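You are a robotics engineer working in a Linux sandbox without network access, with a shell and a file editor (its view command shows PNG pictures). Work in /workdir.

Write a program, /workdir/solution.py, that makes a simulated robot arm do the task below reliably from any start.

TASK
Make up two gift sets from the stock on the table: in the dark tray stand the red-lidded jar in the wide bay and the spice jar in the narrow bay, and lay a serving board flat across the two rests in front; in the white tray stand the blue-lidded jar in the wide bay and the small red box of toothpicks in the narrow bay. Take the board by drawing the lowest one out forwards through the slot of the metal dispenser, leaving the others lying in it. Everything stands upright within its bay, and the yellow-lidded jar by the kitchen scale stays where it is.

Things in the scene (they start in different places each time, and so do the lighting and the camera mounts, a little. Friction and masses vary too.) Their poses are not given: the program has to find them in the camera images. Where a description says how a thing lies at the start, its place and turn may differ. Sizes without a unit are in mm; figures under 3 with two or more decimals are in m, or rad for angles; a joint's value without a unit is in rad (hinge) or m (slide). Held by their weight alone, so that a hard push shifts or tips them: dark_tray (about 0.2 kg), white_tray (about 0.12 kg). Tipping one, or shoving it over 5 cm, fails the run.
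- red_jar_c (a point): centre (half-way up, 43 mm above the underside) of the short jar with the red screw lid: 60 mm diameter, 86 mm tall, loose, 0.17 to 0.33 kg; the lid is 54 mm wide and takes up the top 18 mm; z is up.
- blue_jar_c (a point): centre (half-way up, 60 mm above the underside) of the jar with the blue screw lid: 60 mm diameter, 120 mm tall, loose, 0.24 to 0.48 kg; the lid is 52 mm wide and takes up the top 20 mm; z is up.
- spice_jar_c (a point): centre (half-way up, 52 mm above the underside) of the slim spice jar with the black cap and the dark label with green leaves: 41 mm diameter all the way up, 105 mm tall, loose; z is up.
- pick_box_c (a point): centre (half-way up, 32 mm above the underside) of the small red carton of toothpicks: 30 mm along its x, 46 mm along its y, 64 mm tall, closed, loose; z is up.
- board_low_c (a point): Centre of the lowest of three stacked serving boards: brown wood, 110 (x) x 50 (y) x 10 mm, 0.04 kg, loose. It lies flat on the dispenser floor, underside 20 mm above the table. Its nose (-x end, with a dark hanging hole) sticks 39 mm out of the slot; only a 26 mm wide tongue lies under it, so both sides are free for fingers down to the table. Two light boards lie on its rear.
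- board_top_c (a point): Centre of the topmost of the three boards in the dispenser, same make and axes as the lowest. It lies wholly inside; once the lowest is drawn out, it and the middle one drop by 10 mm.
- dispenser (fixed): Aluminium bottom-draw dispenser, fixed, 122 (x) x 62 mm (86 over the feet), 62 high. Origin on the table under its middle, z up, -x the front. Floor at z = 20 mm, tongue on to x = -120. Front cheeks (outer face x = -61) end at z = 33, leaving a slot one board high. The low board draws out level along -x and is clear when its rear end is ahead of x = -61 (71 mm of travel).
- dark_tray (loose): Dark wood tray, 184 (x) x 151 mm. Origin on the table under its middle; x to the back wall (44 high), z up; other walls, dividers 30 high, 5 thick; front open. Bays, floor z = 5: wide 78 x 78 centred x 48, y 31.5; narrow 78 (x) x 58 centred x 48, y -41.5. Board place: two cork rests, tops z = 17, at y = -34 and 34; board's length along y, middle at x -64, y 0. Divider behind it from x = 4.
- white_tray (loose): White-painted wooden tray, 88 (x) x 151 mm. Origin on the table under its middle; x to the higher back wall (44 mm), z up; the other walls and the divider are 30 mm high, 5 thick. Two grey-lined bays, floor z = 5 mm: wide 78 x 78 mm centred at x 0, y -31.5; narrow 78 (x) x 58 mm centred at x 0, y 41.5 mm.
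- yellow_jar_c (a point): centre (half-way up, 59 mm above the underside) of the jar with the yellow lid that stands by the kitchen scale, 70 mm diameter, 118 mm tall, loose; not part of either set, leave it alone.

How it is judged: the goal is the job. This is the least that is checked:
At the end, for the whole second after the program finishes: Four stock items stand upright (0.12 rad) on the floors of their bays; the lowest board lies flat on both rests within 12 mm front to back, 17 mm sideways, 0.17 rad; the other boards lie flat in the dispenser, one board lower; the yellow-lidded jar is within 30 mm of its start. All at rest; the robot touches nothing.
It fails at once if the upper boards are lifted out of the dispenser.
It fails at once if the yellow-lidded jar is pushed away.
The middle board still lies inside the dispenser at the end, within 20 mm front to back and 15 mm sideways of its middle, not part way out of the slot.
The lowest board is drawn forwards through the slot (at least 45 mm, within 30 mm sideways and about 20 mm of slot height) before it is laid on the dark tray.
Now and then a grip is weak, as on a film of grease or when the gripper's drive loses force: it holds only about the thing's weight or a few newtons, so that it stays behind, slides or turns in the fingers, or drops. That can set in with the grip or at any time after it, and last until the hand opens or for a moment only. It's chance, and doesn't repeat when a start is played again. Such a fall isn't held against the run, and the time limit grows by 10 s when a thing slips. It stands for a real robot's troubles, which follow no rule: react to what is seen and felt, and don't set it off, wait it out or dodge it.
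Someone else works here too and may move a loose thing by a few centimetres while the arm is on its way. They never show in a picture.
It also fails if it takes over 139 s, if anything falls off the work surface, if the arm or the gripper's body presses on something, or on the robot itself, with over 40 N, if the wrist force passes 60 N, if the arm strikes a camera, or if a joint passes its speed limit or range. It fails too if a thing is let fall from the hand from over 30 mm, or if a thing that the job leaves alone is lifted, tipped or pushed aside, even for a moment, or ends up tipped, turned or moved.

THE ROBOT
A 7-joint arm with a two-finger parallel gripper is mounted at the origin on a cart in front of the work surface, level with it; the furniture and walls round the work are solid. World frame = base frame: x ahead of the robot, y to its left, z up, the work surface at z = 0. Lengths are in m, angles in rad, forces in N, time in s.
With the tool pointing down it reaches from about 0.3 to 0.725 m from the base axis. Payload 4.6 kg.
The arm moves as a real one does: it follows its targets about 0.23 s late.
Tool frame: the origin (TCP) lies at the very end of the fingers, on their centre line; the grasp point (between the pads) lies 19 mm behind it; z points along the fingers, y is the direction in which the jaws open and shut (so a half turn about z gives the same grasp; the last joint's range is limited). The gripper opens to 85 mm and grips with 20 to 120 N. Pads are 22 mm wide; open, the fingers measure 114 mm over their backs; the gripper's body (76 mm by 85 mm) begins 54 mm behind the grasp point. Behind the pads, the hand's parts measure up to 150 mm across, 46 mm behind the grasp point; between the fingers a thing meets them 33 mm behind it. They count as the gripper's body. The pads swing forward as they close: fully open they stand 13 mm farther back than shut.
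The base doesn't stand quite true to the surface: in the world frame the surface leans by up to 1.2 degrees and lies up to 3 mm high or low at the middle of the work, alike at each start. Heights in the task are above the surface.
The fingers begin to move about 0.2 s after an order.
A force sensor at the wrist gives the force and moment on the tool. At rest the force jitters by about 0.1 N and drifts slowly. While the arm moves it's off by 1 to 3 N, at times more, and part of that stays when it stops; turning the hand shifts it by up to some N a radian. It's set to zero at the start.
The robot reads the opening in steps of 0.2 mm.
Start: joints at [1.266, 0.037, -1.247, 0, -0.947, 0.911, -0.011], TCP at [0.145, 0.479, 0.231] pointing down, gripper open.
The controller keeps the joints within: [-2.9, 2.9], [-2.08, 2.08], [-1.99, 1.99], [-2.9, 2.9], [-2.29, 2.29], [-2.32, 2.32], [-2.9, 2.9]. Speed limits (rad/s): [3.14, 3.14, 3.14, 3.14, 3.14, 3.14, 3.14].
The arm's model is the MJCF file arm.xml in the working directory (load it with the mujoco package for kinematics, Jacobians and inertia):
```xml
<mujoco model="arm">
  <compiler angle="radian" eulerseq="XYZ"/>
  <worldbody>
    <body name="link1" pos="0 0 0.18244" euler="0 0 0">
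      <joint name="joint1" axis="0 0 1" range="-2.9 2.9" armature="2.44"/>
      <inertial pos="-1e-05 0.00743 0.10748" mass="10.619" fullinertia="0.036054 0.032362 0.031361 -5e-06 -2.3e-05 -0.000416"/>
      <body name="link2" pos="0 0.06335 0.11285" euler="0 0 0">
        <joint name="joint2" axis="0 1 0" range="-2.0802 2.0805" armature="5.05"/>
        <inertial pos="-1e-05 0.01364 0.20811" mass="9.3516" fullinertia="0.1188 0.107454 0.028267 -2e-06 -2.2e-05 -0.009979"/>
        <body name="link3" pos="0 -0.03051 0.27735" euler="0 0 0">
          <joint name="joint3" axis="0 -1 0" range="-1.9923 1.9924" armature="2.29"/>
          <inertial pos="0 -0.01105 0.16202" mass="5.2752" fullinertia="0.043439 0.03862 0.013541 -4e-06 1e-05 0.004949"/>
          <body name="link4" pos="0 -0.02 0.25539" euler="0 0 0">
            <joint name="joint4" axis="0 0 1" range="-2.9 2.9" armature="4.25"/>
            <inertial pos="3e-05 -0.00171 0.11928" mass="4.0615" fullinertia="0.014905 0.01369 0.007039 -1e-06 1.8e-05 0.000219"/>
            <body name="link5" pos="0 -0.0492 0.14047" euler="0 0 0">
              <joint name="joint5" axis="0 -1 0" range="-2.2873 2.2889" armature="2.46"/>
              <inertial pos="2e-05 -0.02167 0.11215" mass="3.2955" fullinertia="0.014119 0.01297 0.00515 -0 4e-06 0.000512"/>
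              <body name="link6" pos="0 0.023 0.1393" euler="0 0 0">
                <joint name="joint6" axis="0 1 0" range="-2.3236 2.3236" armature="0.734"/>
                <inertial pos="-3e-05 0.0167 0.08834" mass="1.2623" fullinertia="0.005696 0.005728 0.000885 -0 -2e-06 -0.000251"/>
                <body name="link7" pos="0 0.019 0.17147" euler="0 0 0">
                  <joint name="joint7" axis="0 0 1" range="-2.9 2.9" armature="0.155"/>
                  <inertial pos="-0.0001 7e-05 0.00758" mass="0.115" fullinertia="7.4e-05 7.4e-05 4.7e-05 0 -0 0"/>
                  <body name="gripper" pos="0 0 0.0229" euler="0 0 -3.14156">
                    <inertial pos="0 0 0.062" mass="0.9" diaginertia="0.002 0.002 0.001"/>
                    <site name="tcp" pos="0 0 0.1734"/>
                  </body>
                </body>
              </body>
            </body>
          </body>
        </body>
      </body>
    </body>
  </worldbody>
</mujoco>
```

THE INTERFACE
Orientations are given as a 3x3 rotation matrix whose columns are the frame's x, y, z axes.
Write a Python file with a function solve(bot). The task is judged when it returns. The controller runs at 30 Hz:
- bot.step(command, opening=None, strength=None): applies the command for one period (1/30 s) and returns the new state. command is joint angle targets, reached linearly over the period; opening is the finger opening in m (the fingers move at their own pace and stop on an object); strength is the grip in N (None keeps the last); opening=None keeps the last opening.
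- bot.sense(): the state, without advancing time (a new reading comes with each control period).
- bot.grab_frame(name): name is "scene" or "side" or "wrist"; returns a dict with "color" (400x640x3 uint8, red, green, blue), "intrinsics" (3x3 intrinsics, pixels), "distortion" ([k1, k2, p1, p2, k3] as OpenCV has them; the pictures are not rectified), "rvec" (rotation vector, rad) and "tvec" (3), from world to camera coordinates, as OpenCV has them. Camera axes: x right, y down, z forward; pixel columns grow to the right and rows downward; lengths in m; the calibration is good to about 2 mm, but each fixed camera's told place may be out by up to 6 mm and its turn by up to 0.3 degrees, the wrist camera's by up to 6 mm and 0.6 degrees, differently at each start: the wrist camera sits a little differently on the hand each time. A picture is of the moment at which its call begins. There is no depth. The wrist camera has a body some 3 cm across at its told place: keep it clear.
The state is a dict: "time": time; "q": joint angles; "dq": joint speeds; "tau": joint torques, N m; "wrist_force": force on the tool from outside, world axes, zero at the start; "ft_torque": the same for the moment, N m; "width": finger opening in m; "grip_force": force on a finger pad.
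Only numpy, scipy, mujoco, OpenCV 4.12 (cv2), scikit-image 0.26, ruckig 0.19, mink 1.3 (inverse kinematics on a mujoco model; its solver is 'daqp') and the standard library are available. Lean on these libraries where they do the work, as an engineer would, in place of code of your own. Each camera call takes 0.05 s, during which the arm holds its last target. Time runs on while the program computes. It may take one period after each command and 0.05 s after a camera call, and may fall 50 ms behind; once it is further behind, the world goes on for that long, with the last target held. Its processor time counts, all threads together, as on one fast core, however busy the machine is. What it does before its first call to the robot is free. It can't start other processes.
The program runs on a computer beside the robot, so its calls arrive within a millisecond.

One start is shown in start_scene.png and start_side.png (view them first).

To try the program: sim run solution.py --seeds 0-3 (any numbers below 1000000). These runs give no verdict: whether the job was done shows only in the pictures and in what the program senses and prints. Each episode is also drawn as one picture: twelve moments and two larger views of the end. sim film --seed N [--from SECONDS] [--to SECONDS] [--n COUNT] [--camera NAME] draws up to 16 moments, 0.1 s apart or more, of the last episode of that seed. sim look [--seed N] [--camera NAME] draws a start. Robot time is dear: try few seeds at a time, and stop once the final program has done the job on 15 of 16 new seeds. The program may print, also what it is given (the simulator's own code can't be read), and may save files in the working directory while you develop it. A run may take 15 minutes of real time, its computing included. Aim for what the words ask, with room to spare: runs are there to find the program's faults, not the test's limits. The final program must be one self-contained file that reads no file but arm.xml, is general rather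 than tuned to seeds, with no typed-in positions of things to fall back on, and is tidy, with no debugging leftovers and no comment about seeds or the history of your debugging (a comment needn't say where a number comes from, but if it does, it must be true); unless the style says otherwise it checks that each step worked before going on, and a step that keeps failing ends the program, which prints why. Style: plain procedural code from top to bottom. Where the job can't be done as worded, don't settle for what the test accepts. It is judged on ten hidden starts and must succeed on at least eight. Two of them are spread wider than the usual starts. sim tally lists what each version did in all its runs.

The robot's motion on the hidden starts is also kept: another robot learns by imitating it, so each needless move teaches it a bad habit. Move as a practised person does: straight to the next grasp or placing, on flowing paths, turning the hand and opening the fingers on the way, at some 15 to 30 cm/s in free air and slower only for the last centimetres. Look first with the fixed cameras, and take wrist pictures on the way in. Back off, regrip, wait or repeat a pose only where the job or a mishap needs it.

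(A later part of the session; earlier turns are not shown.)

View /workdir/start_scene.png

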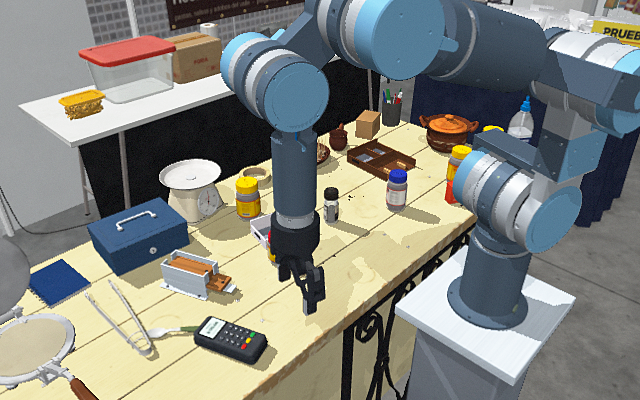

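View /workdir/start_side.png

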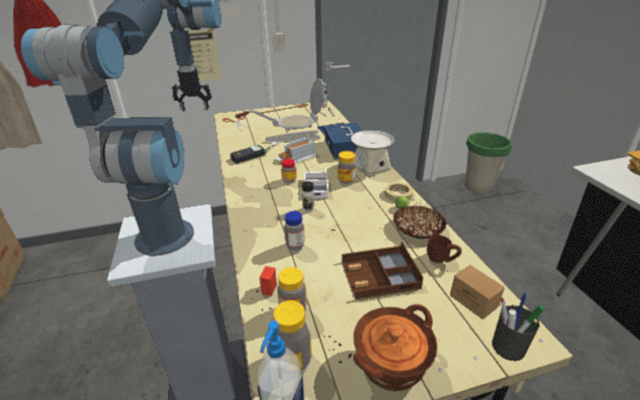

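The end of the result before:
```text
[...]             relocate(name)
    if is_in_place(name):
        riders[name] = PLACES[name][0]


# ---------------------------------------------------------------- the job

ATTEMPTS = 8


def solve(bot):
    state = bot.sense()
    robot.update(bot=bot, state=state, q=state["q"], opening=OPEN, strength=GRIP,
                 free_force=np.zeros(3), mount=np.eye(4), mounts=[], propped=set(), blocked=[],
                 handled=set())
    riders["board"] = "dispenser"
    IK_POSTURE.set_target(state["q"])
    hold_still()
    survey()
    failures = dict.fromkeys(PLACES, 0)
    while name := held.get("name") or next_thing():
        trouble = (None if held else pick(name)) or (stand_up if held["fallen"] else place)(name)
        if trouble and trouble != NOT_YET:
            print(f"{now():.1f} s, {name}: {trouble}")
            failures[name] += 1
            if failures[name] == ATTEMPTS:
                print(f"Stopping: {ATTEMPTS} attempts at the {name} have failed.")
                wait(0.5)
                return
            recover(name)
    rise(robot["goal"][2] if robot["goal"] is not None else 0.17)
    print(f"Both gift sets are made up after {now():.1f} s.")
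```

```bash
cd /workdir && cp solution.py dev/solution_pre_tidy.py && cat -n solution.py | sed -n 1,520p
```

```bash
cd /workdir && cat -n solution.py | sed -n 520,1030p
```

```bash
cd /workdir && cat -n solution.py | sed -n 1030,1560p; cat dev/ed.py
```

```text
     1	"""Make up two gift sets: a board and two jars on the dark tray, a jar and a carton on the white.
     2	
     3	Every thing is modelled as a few coloured boxes and cylinders. The fixed cameras find the
     4	models roughly, and the wrist camera keeps fitting them to colour edges while the arm moves.
     5	Poses are 4x4 matrices in the frame of the work surface; a thing's origin is the middle of its
     6	underside. A hand pose is (x, y, z, yaw, tilt) of the TCP, the tilt being about the jaws' axis.
     7	"""
     8	import itertools
     9	
    10	import cv2
    11	import mink
    12	import mujoco
    13	import numpy as np
    14	import ruckig
    15	from scipy.ndimage import gaussian_filter, gaussian_filter1d, maximum_filter1d
    16	from scipy.spatial import KDTree
    17	from scipy.spatial.transform import Rotation
    18	from scipy.stats import qmc
    19	
    20	cv2.setNumThreads(1)
    21	
    22	MM = 0.001
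    23	PERIOD = 1 / 30
    24	
    25	
    26	# ---------------------------------------------------------------- poses
    27	
    28	def pose_of(position=(0, 0, 0), rotvec=(0, 0, 0)):
    29	    pose = np.eye(4)
    30	    pose[:3, :3] = cv2.Rodrigues(np.array(rotvec, float))[0]
    31	    pose[:3, 3] = position
    32	    return pose
    33	
    34	
    35	def flat_pose(x, y, z=0.0, yaw=0.0):
    36	    return pose_of((x, y, z), (0, 0, yaw))
    37	
    38	
    39	def hand_matrix(hand):
    40	    return flat_pose(*hand[:4]) @ pose_of(rotvec=(0, hand[4], 0)) @ np.diag([1.0, -1, -1, 1])
    41	
    42	
    43	def apply(pose, points):
    44	    return points @ pose[:3, :3].T + pose[:3, 3]
    45	
    46	
    47	def unit(vectors):
    48	    return vectors / np.maximum(np.linalg.norm(vectors, axis=-1, keepdims=True), 1e-12)
    49	
    50	
    51	def heading(vector):
    52	    return np.arctan2(vector[1], vector[0])
    53	
    54	
    55	def wrap(angle):
    56	    return (angle + np.pi) % (2 * np.pi) - np.pi
    57	
    58	
    59	def lean(pose):
    60	    return np.arccos(np.clip(pose[2, 2], -1, 1))
    61	
    62	
    63	def grid(*axes):
    64	    return np.stack(np.meshgrid(*axes, indexing="ij"), -1).reshape(-1, len(axes))
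    65	
    66	
    67	# How the robot's base stands to the surface, measured by touching it with the fingertips.
    68	SURFACE = pose_of((0, 0, 3.6 * MM), (-0.0093, 0.0060, 0))
    69	BASE = np.linalg.inv(SURFACE)
    70	
    71	
    72	# ---------------------------------------------------------------- colours
    73	
    74	# Linear RGB of each material as a share of the table's; a finish is a mix of materials.
    75	MATERIALS = {
    76	    "table": (1, 1, 1), "red": (0.98, 0.004, 0.025), "orange": (1.12, 0.07, 0.012),
    77	    "blue": (0.028, 0.068, 1.3), "black": (0.025, 0.025, 0.04), "brown": (0.26, 0.093, 0.05),
    78	    "wood": (0.8, 0.39, 0.13), "cork": (0.88, 0.55, 0.33), "metal": (0.96, 1.12, 2.1),
    79	    "white": (0.92, 1.0, 1.7), "grey": (0.37, 0.42, 0.87), "yellow": (1.25, 1.05, 0.01),
    80	    "glass": (0.55, 0.55, 0.8), "label": (0.8, 0.55, 0.02), "paper": (1.0, 0.95, 1.3)}
    81	FINISHES = {name: [name] for name in MATERIALS} | {
    82	    "backdrop": ["table", "table", "grey", "white", "glass"], "steel": ["metal", "metal", "white", "grey"], "tongue": ["metal", "wood"], "painted": ["white", "white", "grey"],
    83	    "labelled": ["yellow", "label", "label", "glass"], "printed": ["glass", "glass", "paper"],
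    84	    "herbs": ["glass", "white", "grey", "black"]}
    85	GAMMA = 2.2
    86	LINEAR = np.float32((np.arange(256) / 255) ** GAMMA)
    87	LEVELS, TABLE_LEVEL = 40, 26
    88	UNSEEN = LEVELS ** 3
    89	
    90	
    91	def colour_codes(relative):
    92	    """One number for each pixel of a picture in linear RGB relative to the lit table."""
    93	    levels = cv2.convertScaleAbs(cv2.sqrt(np.maximum(relative, 0)), alpha=TABLE_LEVEL)
    94	    red, green, blue = (np.uint16(c) for c in cv2.split(np.minimum(levels, LEVELS - 1)))
    95	    return (red * LEVELS + green) * LEVELS + blue
    96	
    97	
    98	def colour_likelihood(material, count=200000):
    99	    """How often a material shows each colour code, over shading, haze, exposure and noise."""
   100	    rng = np.random.default_rng(0)
   101	    size = (count, 1)
   102	    shade = np.where(rng.random(size) < 0.4, rng.normal(0.97, 0.1, size),
   103	                     np.exp(rng.uniform(np.log(0.16), np.log(1.25), size)))
   104	    if material == "table":
   105	        shade = np.where(rng.random(size) < 0.6, rng.normal(0.95, 0.1, size),
   106	                         np.maximum(shade, rng.uniform(0.17, 0.35, size)))
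   107	    colour = shade * MATERIALS[material] * rng.normal(1, (0.03, 0.02, 0.06), (count, 3))
   108	    haze = np.where(rng.random(size) < 0.7, np.minimum(rng.exponential(0.06, size), 0.35),
   109	                    rng.uniform(-0.015, 0.005, size))
   110	    colour += haze * (rng.normal(1, (0.06, 0.02, 0.15), (count, 3)) - colour)
   111	    white = rng.uniform(0.3, 0.95, size) * (1.1, 1, 0.56)
   112	    shown = np.maximum(colour * white, 0) ** (1 / GAMMA) + rng.normal(0, 0.008, (count, 3))
   113	    codes = colour_codes(np.float32(np.clip(shown, 0, 1) ** GAMMA / white)[None])
   114	    counts = np.bincount(codes.ravel(), minlength=UNSEEN).reshape([LEVELS] * 3)
   115	    return np.append(gaussian_filter(counts / count, 0.5).ravel(), 0)
   116	
   117	
   118	MATERIAL_LIKELIHOOD = {material: colour_likelihood(material) for material in MATERIALS}
   119	LIKELIHOOD = np.float32([np.mean([MATERIAL_LIKELIHOOD[m] for m in mix], 0)
   120	                         for mix in FINISHES.values()])
   121	FINISH = {name: index for index, name in enumerate(FINISHES)}
   122	BACKGROUND = 0.7 * LIKELIHOOD[FINISH["table"]] + 0.25 * LIKELIHOOD.mean(0) + 0.05 / UNSEEN
   123	EVIDENCE = np.log(0.8 * LIKELIHOOD / BACKGROUND + 0.2)
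   124	EVIDENCE[:, UNSEEN] = 0
   125	DISTINCT = np.array([np.minimum(row, LIKELIHOOD).sum(1) < 0.3 for row in LIKELIHOOD])
   126	
   127	
   128	# ---------------------------------------------------------------- models of the things
   129	
   130	def box(finish, x, y, z):
   131	    low, high = np.array([sorted(x), sorted(y), sorted(z)]).T * MM
   132	    return dict(round=False, finish=FINISH[finish], centre=(low + high) / 2, half=(high - low) / 2)
   133	
   134	
   135	def drum(finish, diameter, z, marks=24):
   136	    """An upright cylinder whose rims are each looked for at this many points."""
   137	    across = (-diameter / 2, diameter / 2)
   138	    return dict(box(finish, across, across, z), round=True, marks=marks)
   139	
   140	
   141	def both_sides(finish, x, y, z):
   142	    return [box(finish, x, y, z), box(finish, x, (-y[0], -y[1]), z)]
   143	
   144	
   145	YELLOW_JAR = [drum("yellow", 62, (96, 118), 60), drum("labelled", 70, (4, 82))]
   146	# In the order in which they are looked for; there are up to three yellow-lidded jars in sight.
   147	PARTS = {
   148	    "yellow_jar_1": YELLOW_JAR,
   149	    "blue_jar": [drum("blue", 52, (101, 120), 72), drum("printed", 60, (18, 87)),
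   150	                 drum("glass", 48, (0, 18))],
   151	    "red_jar": [drum("red", 54, (68, 86), 72), drum("labelled", 61, (16, 58)),
   152	                drum("glass", 44, (0, 16))],
   153	    "pick_box": [box("orange", (-15, 15), (-23, 23), (0, 64))],
   154	    "yellow_jar_2": YELLOW_JAR,
   155	    "dark_tray": [
   156	        *both_sides("brown", (-92, 87), (70.5, 75.5), (0, 30)),
   157	        box("brown", (87, 92), (-75.5, 75.5), (0, 44)),
   158	        box("brown", (4, 9), (-70.5, 70.5), (0, 30)),
   159	        box("brown", (9, 87), (-12.5, -7.5), (0, 30)),
   160	        box("brown", (-92, 4), (-70.5, 70.5), (0, 5)),
   161	        box("grey", (9, 87), (-70.5, 70.5), (0, 5)),
   162	        *both_sides("cork", (-82, -46), (29, 39), (5, 17))],
   163	    "dispenser": [
   164	        *both_sides("steel", (-61, 61), (28, 31), (0, 62)),
   165	        *both_sides("steel", (-61, 61), (31, 43), (0, 3)),
   166	        *both_sides("steel", (-61, -58), (11, 28), (33, 62)),
   167	        *both_sides("steel", (58, 61), (9, 28), (0, 62)),
   168	        box("steel", (-58, 58), (-28, 28), (0, 20)),
   169	        box("tongue", (-100, -58), (-13, 13), (16, 20)),
   170	        box("steel", (-120, -100), (-13, 13), (16, 20)),
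   171	        dict(box("wood", (-55, 55), (-25, 25), (30, 50)), loose=True)],
   172	    "white_tray": [
   173	        *both_sides("painted", (-39, 39), (70.5, 75.5), (0, 30)),
   174	        box("painted", (39, 44), (-75.5, 75.5), (0, 44)),
   175	        box("painted", (-44, -39), (-75.5, 75.5), (0, 30)),
   176	        box("painted", (-39, 39), (7.5, 12.5), (0, 30)),
   177	        box("painted", (-39, 39), (-70.5, 70.5), (0, 5))],
   178	    "spice_jar": [drum("black", 42, (84, 105), 60), drum("glass", 42, (72, 84)),
   179	                  drum("herbs", 42, (12, 72)), drum("glass", 28, (0, 12))],
   180	    "yellow_jar_3": YELLOW_JAR,
   181	    "board": [box("wood", (-55, 55), (-25, 25), (0, 10))],
   182	}
   183	JARS = ("red_jar", "blue_jar", "spice_jar")
   184	TRAYS = ("dark_tray", "white_tray")
   185	BOARD_IN_SLOT = flat_pose(-45 * MM, 0, 20 * MM)
   186	PLACES = {
   187	    "board": ("dark_tray", flat_pose(-64 * MM, 0, 17 * MM, np.pi / 2)),
   188	    "red_jar": ("dark_tray", flat_pose(48 * MM, 31.5 * MM, 5 * MM)),
   189	    "spice_jar": ("dark_tray", flat_pose(48 * MM, -41.5 * MM, 5 * MM)),
   190	    "blue_jar": ("white_tray", flat_pose(0, -31.5 * MM, 5 * MM)),
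   191	    "pick_box": ("white_tray", flat_pose(0, 41.5 * MM, 5 * MM, np.pi / 2)),
   192	}
   193	BOUNDS = {name: (np.min([p["centre"] - p["half"] for p in parts], 0),
   194	                 np.max([p["centre"] + p["half"] for p in parts], 0))
   195	          for name, parts in PARTS.items()}
   196	SIZE = {name: high - low for name, (low, high) in BOUNDS.items()}
   197	CENTRE = {name: (low + high) / 2 for name, (low, high) in BOUNDS.items()}
   198	CUBE = grid((-1, 1), (-1, 1), (-1, 1))
   199	
   200	
   201	def build_scene():
   202	    """A MuJoCo model of the things, for casting rays, and the finish of each of its geoms."""
   203	    spec = mujoco.MjSpec()
   204	    finishes = []
   205	    for name, parts in PARTS.items():
   206	        # mj_multiRay misses geoms unless a body's frame and inertia are centred on its bounds.
   207	        body = spec.worldbody.add_body(name=name, mocap=True, explicitinertial=True, mass=1,
   208	                                       inertia=(1, 1, 1), ipos=(0, 0, 0))
   209	        for part in parts:
   210	            centre, half = part["centre"] - CENTRE[name], part["half"]
   211	            if part["round"]:
   212	                body.add_geom(type=mujoco.mjtGeom.mjGEOM_CYLINDER, pos=centre, size=[*half[1:], 0])
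   213	            else:
   214	                body.add_geom(type=mujoco.mjtGeom.mjGEOM_BOX, pos=centre, size=half)
   215	            finishes.append(part["finish"])
   216	    finishes.append(FINISH["table"])  # geom -1: a ray that hits no thing
   217	    return spec.compile(), np.array(finishes)
   218	
   219	
   220	def part_edges(part):
   221	    """Points along the sharp edges of a part, and the edges' directions there."""
   222	    half = part["half"]
   223	    if part["round"]:
   224	        turn, end = grid(np.arange(part["marks"]) * 2 * np.pi / part["marks"], (-1, 1)).T
   225	        points = np.c_[np.cos(turn), np.sin(turn), end]
   226	        along = np.c_[-np.sin(turn), np.cos(turn), 0 * turn]
   227	    else:
   228	        points, along = [], []
   229	        for axis in range(3):
   230	            count = int(np.sqrt(half[axis] / MM) * 2)
   231	            axes = [(-1, 1)] * 3
   232	            axes[axis] = (np.arange(count) + 0.5) * 2 / count - 1
   233	            points.extend(grid(*axes))
   234	            along.extend([np.eye(3)[axis]] * 4 * count)
   235	    return part["centre"] + np.array(points) * half, np.array(along)
   236	
   237	
   238	def thin_out(points):
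   239	    return points[np.unique(np.round(points / 0.012), axis=0, return_index=True)[1]]
   240	
   241	
   242	SCENE, GEOM_FINISH = build_scene()
   243	SCENE_DATA = mujoco.MjData(SCENE)
   244	EDGES = {name: [part_edges(part) for part in parts] for name, parts in PARTS.items()}
   245	SKIN = {name: thin_out(np.concatenate([points for points, _ in edges]))
   246	        for name, edges in EDGES.items()}
   247	
   248	
   249	def cast(poses, eye, points):
   250	    """The geom first met on the way from the eye to each point, and where."""
   251	    SCENE_DATA.mocap_pos[:] = (0, 0, 100)
   252	    for name, pose in poses.items():
   253	        index = SCENE.body(name).mocapid[0]
   254	        SCENE_DATA.mocap_pos[index] = apply(pose, CENTRE[name])
   255	        mujoco.mju_mat2Quat(SCENE_DATA.mocap_quat[index], pose[:3, :3].flatten())
   256	    mujoco.mj_kinematics(SCENE, SCENE_DATA)
   257	    rays = unit(points - eye)
   258	    geoms, ranges = np.zeros(len(rays), np.int32), np.zeros(len(rays))
   259	    mujoco.mj_multiRay(SCENE, SCENE_DATA, eye.copy(), rays.ravel(), None, True, -1,
   260	                       geoms, ranges, None, len(rays), 5.0)
   261	    return geoms, np.where(geoms[:, None] < 0, points, eye + rays * ranges[:, None])
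   262	
   263	
   264	# ---------------------------------------------------------------- model of the robot
   265	
   266	ARM = mujoco.MjModel.from_xml_path("arm.xml")
   267	ARM.body("link1").pos = apply(BASE, ARM.body("link1").pos)
   268	ARM.body("link1").quat = Rotation.from_matrix(BASE[:3, :3]).as_quat(scalar_first=True)
   269	ARM_DATA = mujoco.MjData(ARM)
   270	OPEN = 85 * MM
   271	
   272	
   273	def tool_pose(q):
   274	    ARM_DATA.qpos[:] = q
   275	    mujoco.mj_kinematics(ARM, ARM_DATA)
   276	    pose = pose_of(ARM_DATA.site_xpos[0])
   277	    pose[:3, :3] = ARM_DATA.site_xmat[0].reshape(3, 3)
   278	    return pose
   279	
   280	
   281	def setback(width):
   282	    """How far behind the TCP the fingertips stand at this opening."""
   283	    return 13 * MM * (max(width, 0) / OPEN) ** 2.3
   284	
   285	
   286	def hand_columns(width):
   287	    """The hand as upright columns in the tool frame: the middles of their lower ends, and radii."""
   288	    gap, tip = width / 2 / MM, -setback(width) / MM
   289	    columns = [(0, 0, -52, 20), (74, 10, -122, 22), (0, 0, -170, 55), (0, 0, -260, 60)]
   290	    for side in (-1, 1):
   291	        columns += [(0, side * (gap + 6), tip, 12), (0, side * (gap + 10), tip - 36, 20),
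   292	                    (0, side * 55, -63, 20), (0, side * 6, -72, 38)]
   293	    columns = np.array(columns) * MM
   294	    return columns[:, :3], columns[:, 3]
   295	
   296	
   297	def hand_hulls(width):
   298	    """Corner points, in the tool frame, of convex pieces that cover the fingers and the palm."""
   299	    gap, tip = width / 2 / MM, -setback(width) / MM
   300	    hulls = [grid((-30, 9), (-45, 45), (-95, -74))]
   301	    for side in (-1, 1):
   302	        pad = grid((-13, 11), (side * (gap - 1), side * (gap + 12)), (tip + 2, tip - 38))
   303	        knuckle = grid((-20, 17), (side * (gap + 1), side * (gap + 22)), (tip - 38, tip - 48))
   304	        root = grid((-20, 20), (side * 10, side * 68), (-85,))
   305	        hulls += [pad, np.r_[knuckle, root]]
   306	    return [hull * MM for hull in hulls]
   307	
   308	
   309	# ---------------------------------------------------------------- pictures
   310	
   311	def read_colours(rgb):
   312	    """Linear RGB relative to the lit table, with the lens's glare taken out."""
   313	    light = cv2.GaussianBlur(cv2.LUT(rgb, LINEAR), (3, 3), 0.5)
   314	    small = cv2.resize(light, None, fx=0.25, fy=0.25, interpolation=cv2.INTER_AREA)
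   315	    level = np.percentile(small[..., 1], 92)
   316	    veil = cv2.GaussianBlur(np.maximum(small - 0.2 * level, 1e-4), (0, 0), 8)
   317	    veiled = veil[..., 1] > 0.45 * veil[..., 1].max()
   318	    darkness = (small[veiled, :2] - 0.015 * level) / veil[veiled, :2]
   319	    glare = float(np.clip(np.percentile(darkness.min(1), 0.5), 0, 0.25))
   320	    clear = np.maximum(small - glare * veil, 1e-4).reshape(-1, 3)
   321	    red, blue = clear[:, 0] / clear[:, 1], clear[:, 2] / clear[:, 1]
   322	    is_table = (abs(red - 1.12) < 0.22) & (abs(blue - 0.55) < 0.17) & (clear[:, 1] > 0.2 * level)
   323	    white = level * np.array([1.12, 1, 0.55])
   324	    if is_table.sum() > 100:
   325	        table, exposure = clear[is_table], small[..., 0].ravel()[is_table]
   326	        unclipped = table[exposure <= max(0.93, np.percentile(exposure, 10))]
   327	        white = np.median(unclipped / unclipped[:, 1:2], 0) * np.percentile(table[:, 1], 75)
   328	    light = cv2.scaleAdd(cv2.resize(veil, None, fx=4, fy=4), -glare, light)
   329	    return cv2.transform(light, np.diag(1 / white))
   330	
   331	
   332	def project(view, points):
   333	    image = points @ view["projection"][:, :3].T + view["projection"][:, 3]
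   334	    return image[..., :2] / np.maximum(image[..., 2:], 1e-3)
   335	
   336	
   337	def codes_at(view, pixels):
   338	    rows, columns = view["codes"].shape
   339	    u = np.clip(pixels[..., 0] + 0.5, 0, columns - 1).astype(np.int32)
   340	    v = np.clip(pixels[..., 1] + 0.5, 0, rows - 1).astype(np.int32)
   341	    return view["codes"].take(v * columns + u)
   342	
   343	
   344	def make_view(frame, state):
   345	    lens = frame["intrinsics"]
   346	    colours = read_colours(cv2.undistort(frame["color"], lens, frame["distortion"]))
   347	    codes = colour_codes(colours)
   348	    codes[:3] = codes[-3:] = codes[:, :3] = codes[:, -3:] = UNSEEN
   349	    view = dict(colours=colours, codes=codes, lens=lens, tool=tool_pose(state["q"]))
   350	    set_camera(view, BASE @ np.linalg.inv(pose_of(frame["tvec"], frame["rvec"])))
   351	    return view
   352	
   353	
   354	def set_camera(view, camera):
   355	    view.update(camera=camera, eye=camera[:3, 3],
   356	                projection=view["lens"] @ np.linalg.inv(camera)[:3])
   357	
   358	
   359	def hide(view, points):
   360	    outline = cv2.convexHull(np.int32(np.clip(project(view, points), -5000, 5000)))
   361	    cv2.fillConvexPoly(view["codes"], outline, UNSEEN)
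   362	
   363	
   364	def hide_robot(view, state, fixed):
   365	    """Mark the pixels that the robot covers as unseen."""
   366	    tool = tool_pose(state["q"])
   367	    for hull in hand_hulls(state["width"]):
   368	        hide(view, apply(tool, hull))
   369	    if fixed:
   370	        ball = unit(grid(*[(-1, 0, 1)] * 3))
   371	        joints = [np.zeros(3), *ARM_DATA.xpos[2:8], apply(tool, np.array([0, 0, -0.09]))]
   372	        radii = (0.11, 0.11, 0.11, 0.09, 0.09, 0.05, 0.048)
   373	        for start, end, radius in zip(joints, joints[1:], radii):
   374	            hide(view, np.r_[start + radius * ball, end + radius * ball])
   375	
   376	
   377	# ---------------------------------------------------------------- finding and fitting
   378	
   379	SCATTER = qmc.Halton(3, scramble=False).random(180)
   380	ON_TABLE = np.array([0.02, 0.02, 1e-5, 1e-5, 1e-5, 0.3])
   381	IN_SLOT = np.array([0.02, 0.002, 1e-5, 1e-5, 1e-5, 0.005])
   382	AT_GRIP = np.array([0.002, 0.001, 1e-5, 1e-5, 1e-5, 0.01])
   383	SLIDING = np.array([0.0002, 0.0002, 0.01, 1e-5, 0.002, 1e-5])
   384	TURNING = np.array([0.002, 0.0005, 0.003, 1e-5, 0.1, 0.02])
   385	PROPPED = np.array([0.01, 0.01, 0.002, 0.04, 0.04, 0.1])
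   386	ANY_WAY = np.array([0.02, 0.02, 0.01, 0.3, 0.3, 0.3])
   387	
   388	
   389	def colour_scores(name, pose, shifts, views):
   390	    """How well the thing's colours match the pictures at the pose moved by each shift."""
   391	    low, high = BOUNDS[name]
   392	    points = apply(pose, low - 0.01 + SCATTER * (high - low + 0.02))
   393	    total = np.zeros(len(shifts))
   394	    for view in views:
   395	        geoms, hits = cast({name: pose}, view["eye"], points)
   396	        inside = geoms >= 0
   397	        finish = np.where(inside, GEOM_FINISH[geoms], PARTS[name][0]["finish"])
   398	        u, v, depth = np.float32(view["projection"] @ np.c_[hits, np.ones(len(hits))].T)[
   399	            :, None] + np.float32(view["projection"][:, :3] @ shifts.T)[..., None]
   400	        codes = codes_at(view, np.stack([u, v], -1) / np.maximum(depth, 1e-3)[..., None])
   401	        evidence = EVIDENCE.take(codes + finish * (UNSEEN + 1))
   402	        weight = inside / np.sqrt(np.bincount(GEOM_FINISH[geoms])[GEOM_FINISH[geoms]] + 3)
   403	        if PARTS[name][0]["round"]:  # a jar is told from the others by its lid
   404	            weight *= 1 + (finish == PARTS[name][0]["finish"])
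   405	        total += ((evidence * np.float32(weight / weight.sum())).sum(1)
   406	                  - 0.5 * np.maximum(evidence[:, ~inside], 0).sum(1) / inside.sum())
   407	    return total
   408	
   409	
   410	def search(name, poses, shifts, views, count=1):
   411	    """The best matches, well apart, among the poses moved by the shifts, as (score, pose)."""
   412	    scores = np.array([colour_scores(name, pose, shifts, views) for pose in poses])
   413	    found = []
   414	    for _ in range(count):
   415	        i, j = np.unravel_index(scores.argmax(), scores.shape)
   416	        found.append((scores[i, j], pose_of(shifts[j]) @ poses[i]))
   417	        scores[:, np.linalg.norm(shifts - shifts[j], axis=1) < 0.05] = -np.inf
   418	    return found
   419	
   420	
   421	def search_near(name, pose, views, reach, step, turns):
   422	    span = np.arange(-reach, reach + step / 2, step)
   423	    turned = [pose_of(pose[:3, 3], (0, 0, turn)) @ pose_of(-pose[:3, 3]) @ pose for turn in turns]
   424	    return search(name, turned, grid(span, span, (0.0,)), views)[0]
   425	
   426	
   427	def outline(name, pose, view, others):
   428	    """The thing's visible colour edges: points, directions, and the finishes that the picture
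   429	    should show to the right and to the left of each."""
   430	    eye = apply(np.linalg.inv(pose), view["eye"])
   431	    points, along, owners = [], [], []
   432	    first = SCENE.body(name).geomadr[0]
   433	    for geom, (part, edges) in enumerate(zip(PARTS[name], EDGES[name]), first):
   434	        if part.get("loose"):
   435	            continue
   436	        points.extend(edges[0])
   437	        along.extend(edges[1])
   438	        if part["round"] and np.hypot(*eye[:2]) > part["half"][0]:
   439	            count = max(int(part["half"][2] * part["marks"] * 8), 1)
   440	            side, height = grid((-1, 1), (np.arange(count) + 0.5) * 2 / count - 1).T
   441	            turn = heading(eye) + side * np.arccos(part["half"][0] / np.hypot(*eye[:2]))
   442	            points.extend(part["centre"] + part["half"] * np.c_[np.cos(turn), np.sin(turn), height])
   443	            along.extend([np.array([0.0, 0, 1])] * len(turn))
   444	        owners.extend([geom] * (len(points) - len(owners)))
   445	    points, along = np.array(points), np.array(along)
   446	    across = unit(np.cross(along, points - eye))
   447	    nudge = across * np.linalg.norm(points - eye, axis=1, keepdims=True) * 0.7 / view["lens"][0, 0]
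   448	    geoms, _ = cast({**others, name: pose}, view["eye"],
   449	                    apply(pose, np.r_[points - nudge, points + nudge]))
   450	    right, left = geoms.reshape(2, -1)
   451	    sides = GEOM_FINISH[np.c_[right, left]]
   452	    keep = ((left == owners) | (right == owners)) & DISTINCT[sides[:, 0], sides[:, 1]]
   453	    return points[keep], along[keep], sides[keep]
   454	
   455	
   456	def match_edges(edges, pose, view, reach, pivot):
   457	    """Look across each edge for its change of colour. Returns, for the edges in sight, the
   458	    offsets in pixels, their strengths (0 to 1) and their derivatives by the thing's motion."""
   459	    points, along = apply(pose, edges[0]), edges[1] @ pose[:3, :3].T
   460	    pixels = project(view, points)
   461	    slope = np.stack([project(view, points + 1e-5 * axis) - pixels for axis in np.eye(3)], 1) / 1e-5
   462	    normal = unit(np.einsum("ni,nij->nj", along, slope))[:, ::-1] * (1, -1)
   463	    steps = np.arange(-reach - 3, reach + 4)
   464	    codes = codes_at(view, pixels[:, None] + steps[:, None] * normal[:, None])
   465	    hidden = maximum_filter1d(codes == UNSEEN, 5)
   466	    right, left = LIKELIHOOD[edges[2][:, :1], codes], LIKELIHOOD[edges[2][:, 1:], codes]
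   467	    floor = 0.02 * BACKGROUND[codes]
   468	    profile = np.clip(np.log((right + floor) / (left + floor)) / 3, -1.5, 1.5)
   469	    change = np.where(hidden, 0, -1.95 * gaussian_filter1d(profile, 1.5, order=1, mode="nearest"))
   470	    best = 3 + (change * (1 - 0.3 * np.abs(steps) / reach))[:, 3:-3].argmax(1)
   471	    peak = change[np.arange(len(best)), best]
   472	    around = np.take_along_axis(change, best[:, None] + (-1, 0, 1), 1).clip(1e-6) ** 4
   473	    offset = steps[best] + around @ (-1, 0, 1) / around.sum(1)
   474	    if reach <= 7 and len(offset):
   475	        near = steps[best, None] + np.arange(-4, 5)
   476	        spots = np.float32(pixels[:, None] + near[..., None] * normal[:, None])
   477	        # The power offsets the way in which blur lets bright areas spread into dark ones.
   478	        light = cv2.remap(view["colours"], spots, None, cv2.INTER_LINEAR).clip(0) ** 1.8
   479	        rise = np.diff(light, axis=1)
   480	        rise = np.maximum(np.einsum("nkc,nc->nk", rise, rise[:, 1:-1].sum(1)), 0) ** 2 + 1e-12
   481	        sharp = (rise * (near[:, 1:] - 0.5)).sum(1) / rise.sum(1)
   482	        offset = np.where(np.abs(sharp - offset) < 1.5, sharp, offset)
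   483	    push = np.einsum("nij,nj->ni", slope, normal)
   484	    jacobian = np.c_[push, np.cross(points - pivot, push)]
   485	    seen = ~hidden[:, reach + 3]
   486	    return offset[seen], np.clip(peak, 0, 1)[seen], jacobian[seen]
   487	
   488	
   489	def fit_edges(sights, pose, spread, frame, reaches):
   490	    """Move the pose until its edges lie on the pictures', sights being (edges, view) pairs.
   491	    spread says how freely it may shift along and turn about the frame's axes. Returns the pose, the
   492	    share of the edges that were found, and the uncertainty left in each direction."""
   493	    basis, pivot = np.kron(np.eye(2), frame[:3, :3]), frame[:3, 3]
   494	    prior = np.diag(spread ** -2.0)
   495	    moved = np.zeros(6)
   496	    for reach in reaches:
   497	        offset, strength, jacobian = map(np.concatenate, zip(
   498	            *(match_edges(edges, pose, view, reach, pivot) for edges, view in sights)))
   499	        jacobian = jacobian @ basis
   500	        step = np.zeros(6)
   501	        for scale in np.array([1, 0.5, 0.3, 0.3]) * reach:
   502	            weight = (strength > 0.3) * strength / (1 + ((offset - jacobian @ step) / scale) ** 2)
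   503	            information = jacobian.T @ (jacobian * weight[:, None]) / 4 + prior
   504	            step = np.linalg.solve(information, jacobian.T @ (weight * offset) / 4 - prior @ moved)
   505	        moved += step
   506	        shift, turn = (basis @ step).reshape(2, 3)
   507	        pose = pose_of(pivot + shift, turn) @ pose_of(-pivot) @ pose
   508	        pivot = pivot + shift
   509	    tolerance = np.maximum(2, 0.7 * MM * np.linalg.norm(jacobian[:, :3], axis=1))
   510	    found = (strength > 0.35) & (np.abs(offset - jacobian @ step) < tolerance)
   511	    support = found.mean() if len(found) >= 12 else 0.0
   512	    return pose, support, np.sqrt(np.diag(np.linalg.inv(information)))
   513	
   514	
   515	def middle_of(name, pose):
   516	    return apply(pose, np.array([0, 0, SIZE[name][2] / 2]))
   517	
   518	
   519	def fit(name, pose, views, others, spread=ON_TABLE, frame=None, reaches=(14, 7, 4)):
   520	    sights = [(outline(name, pose, view, others), view) for view in views]
```

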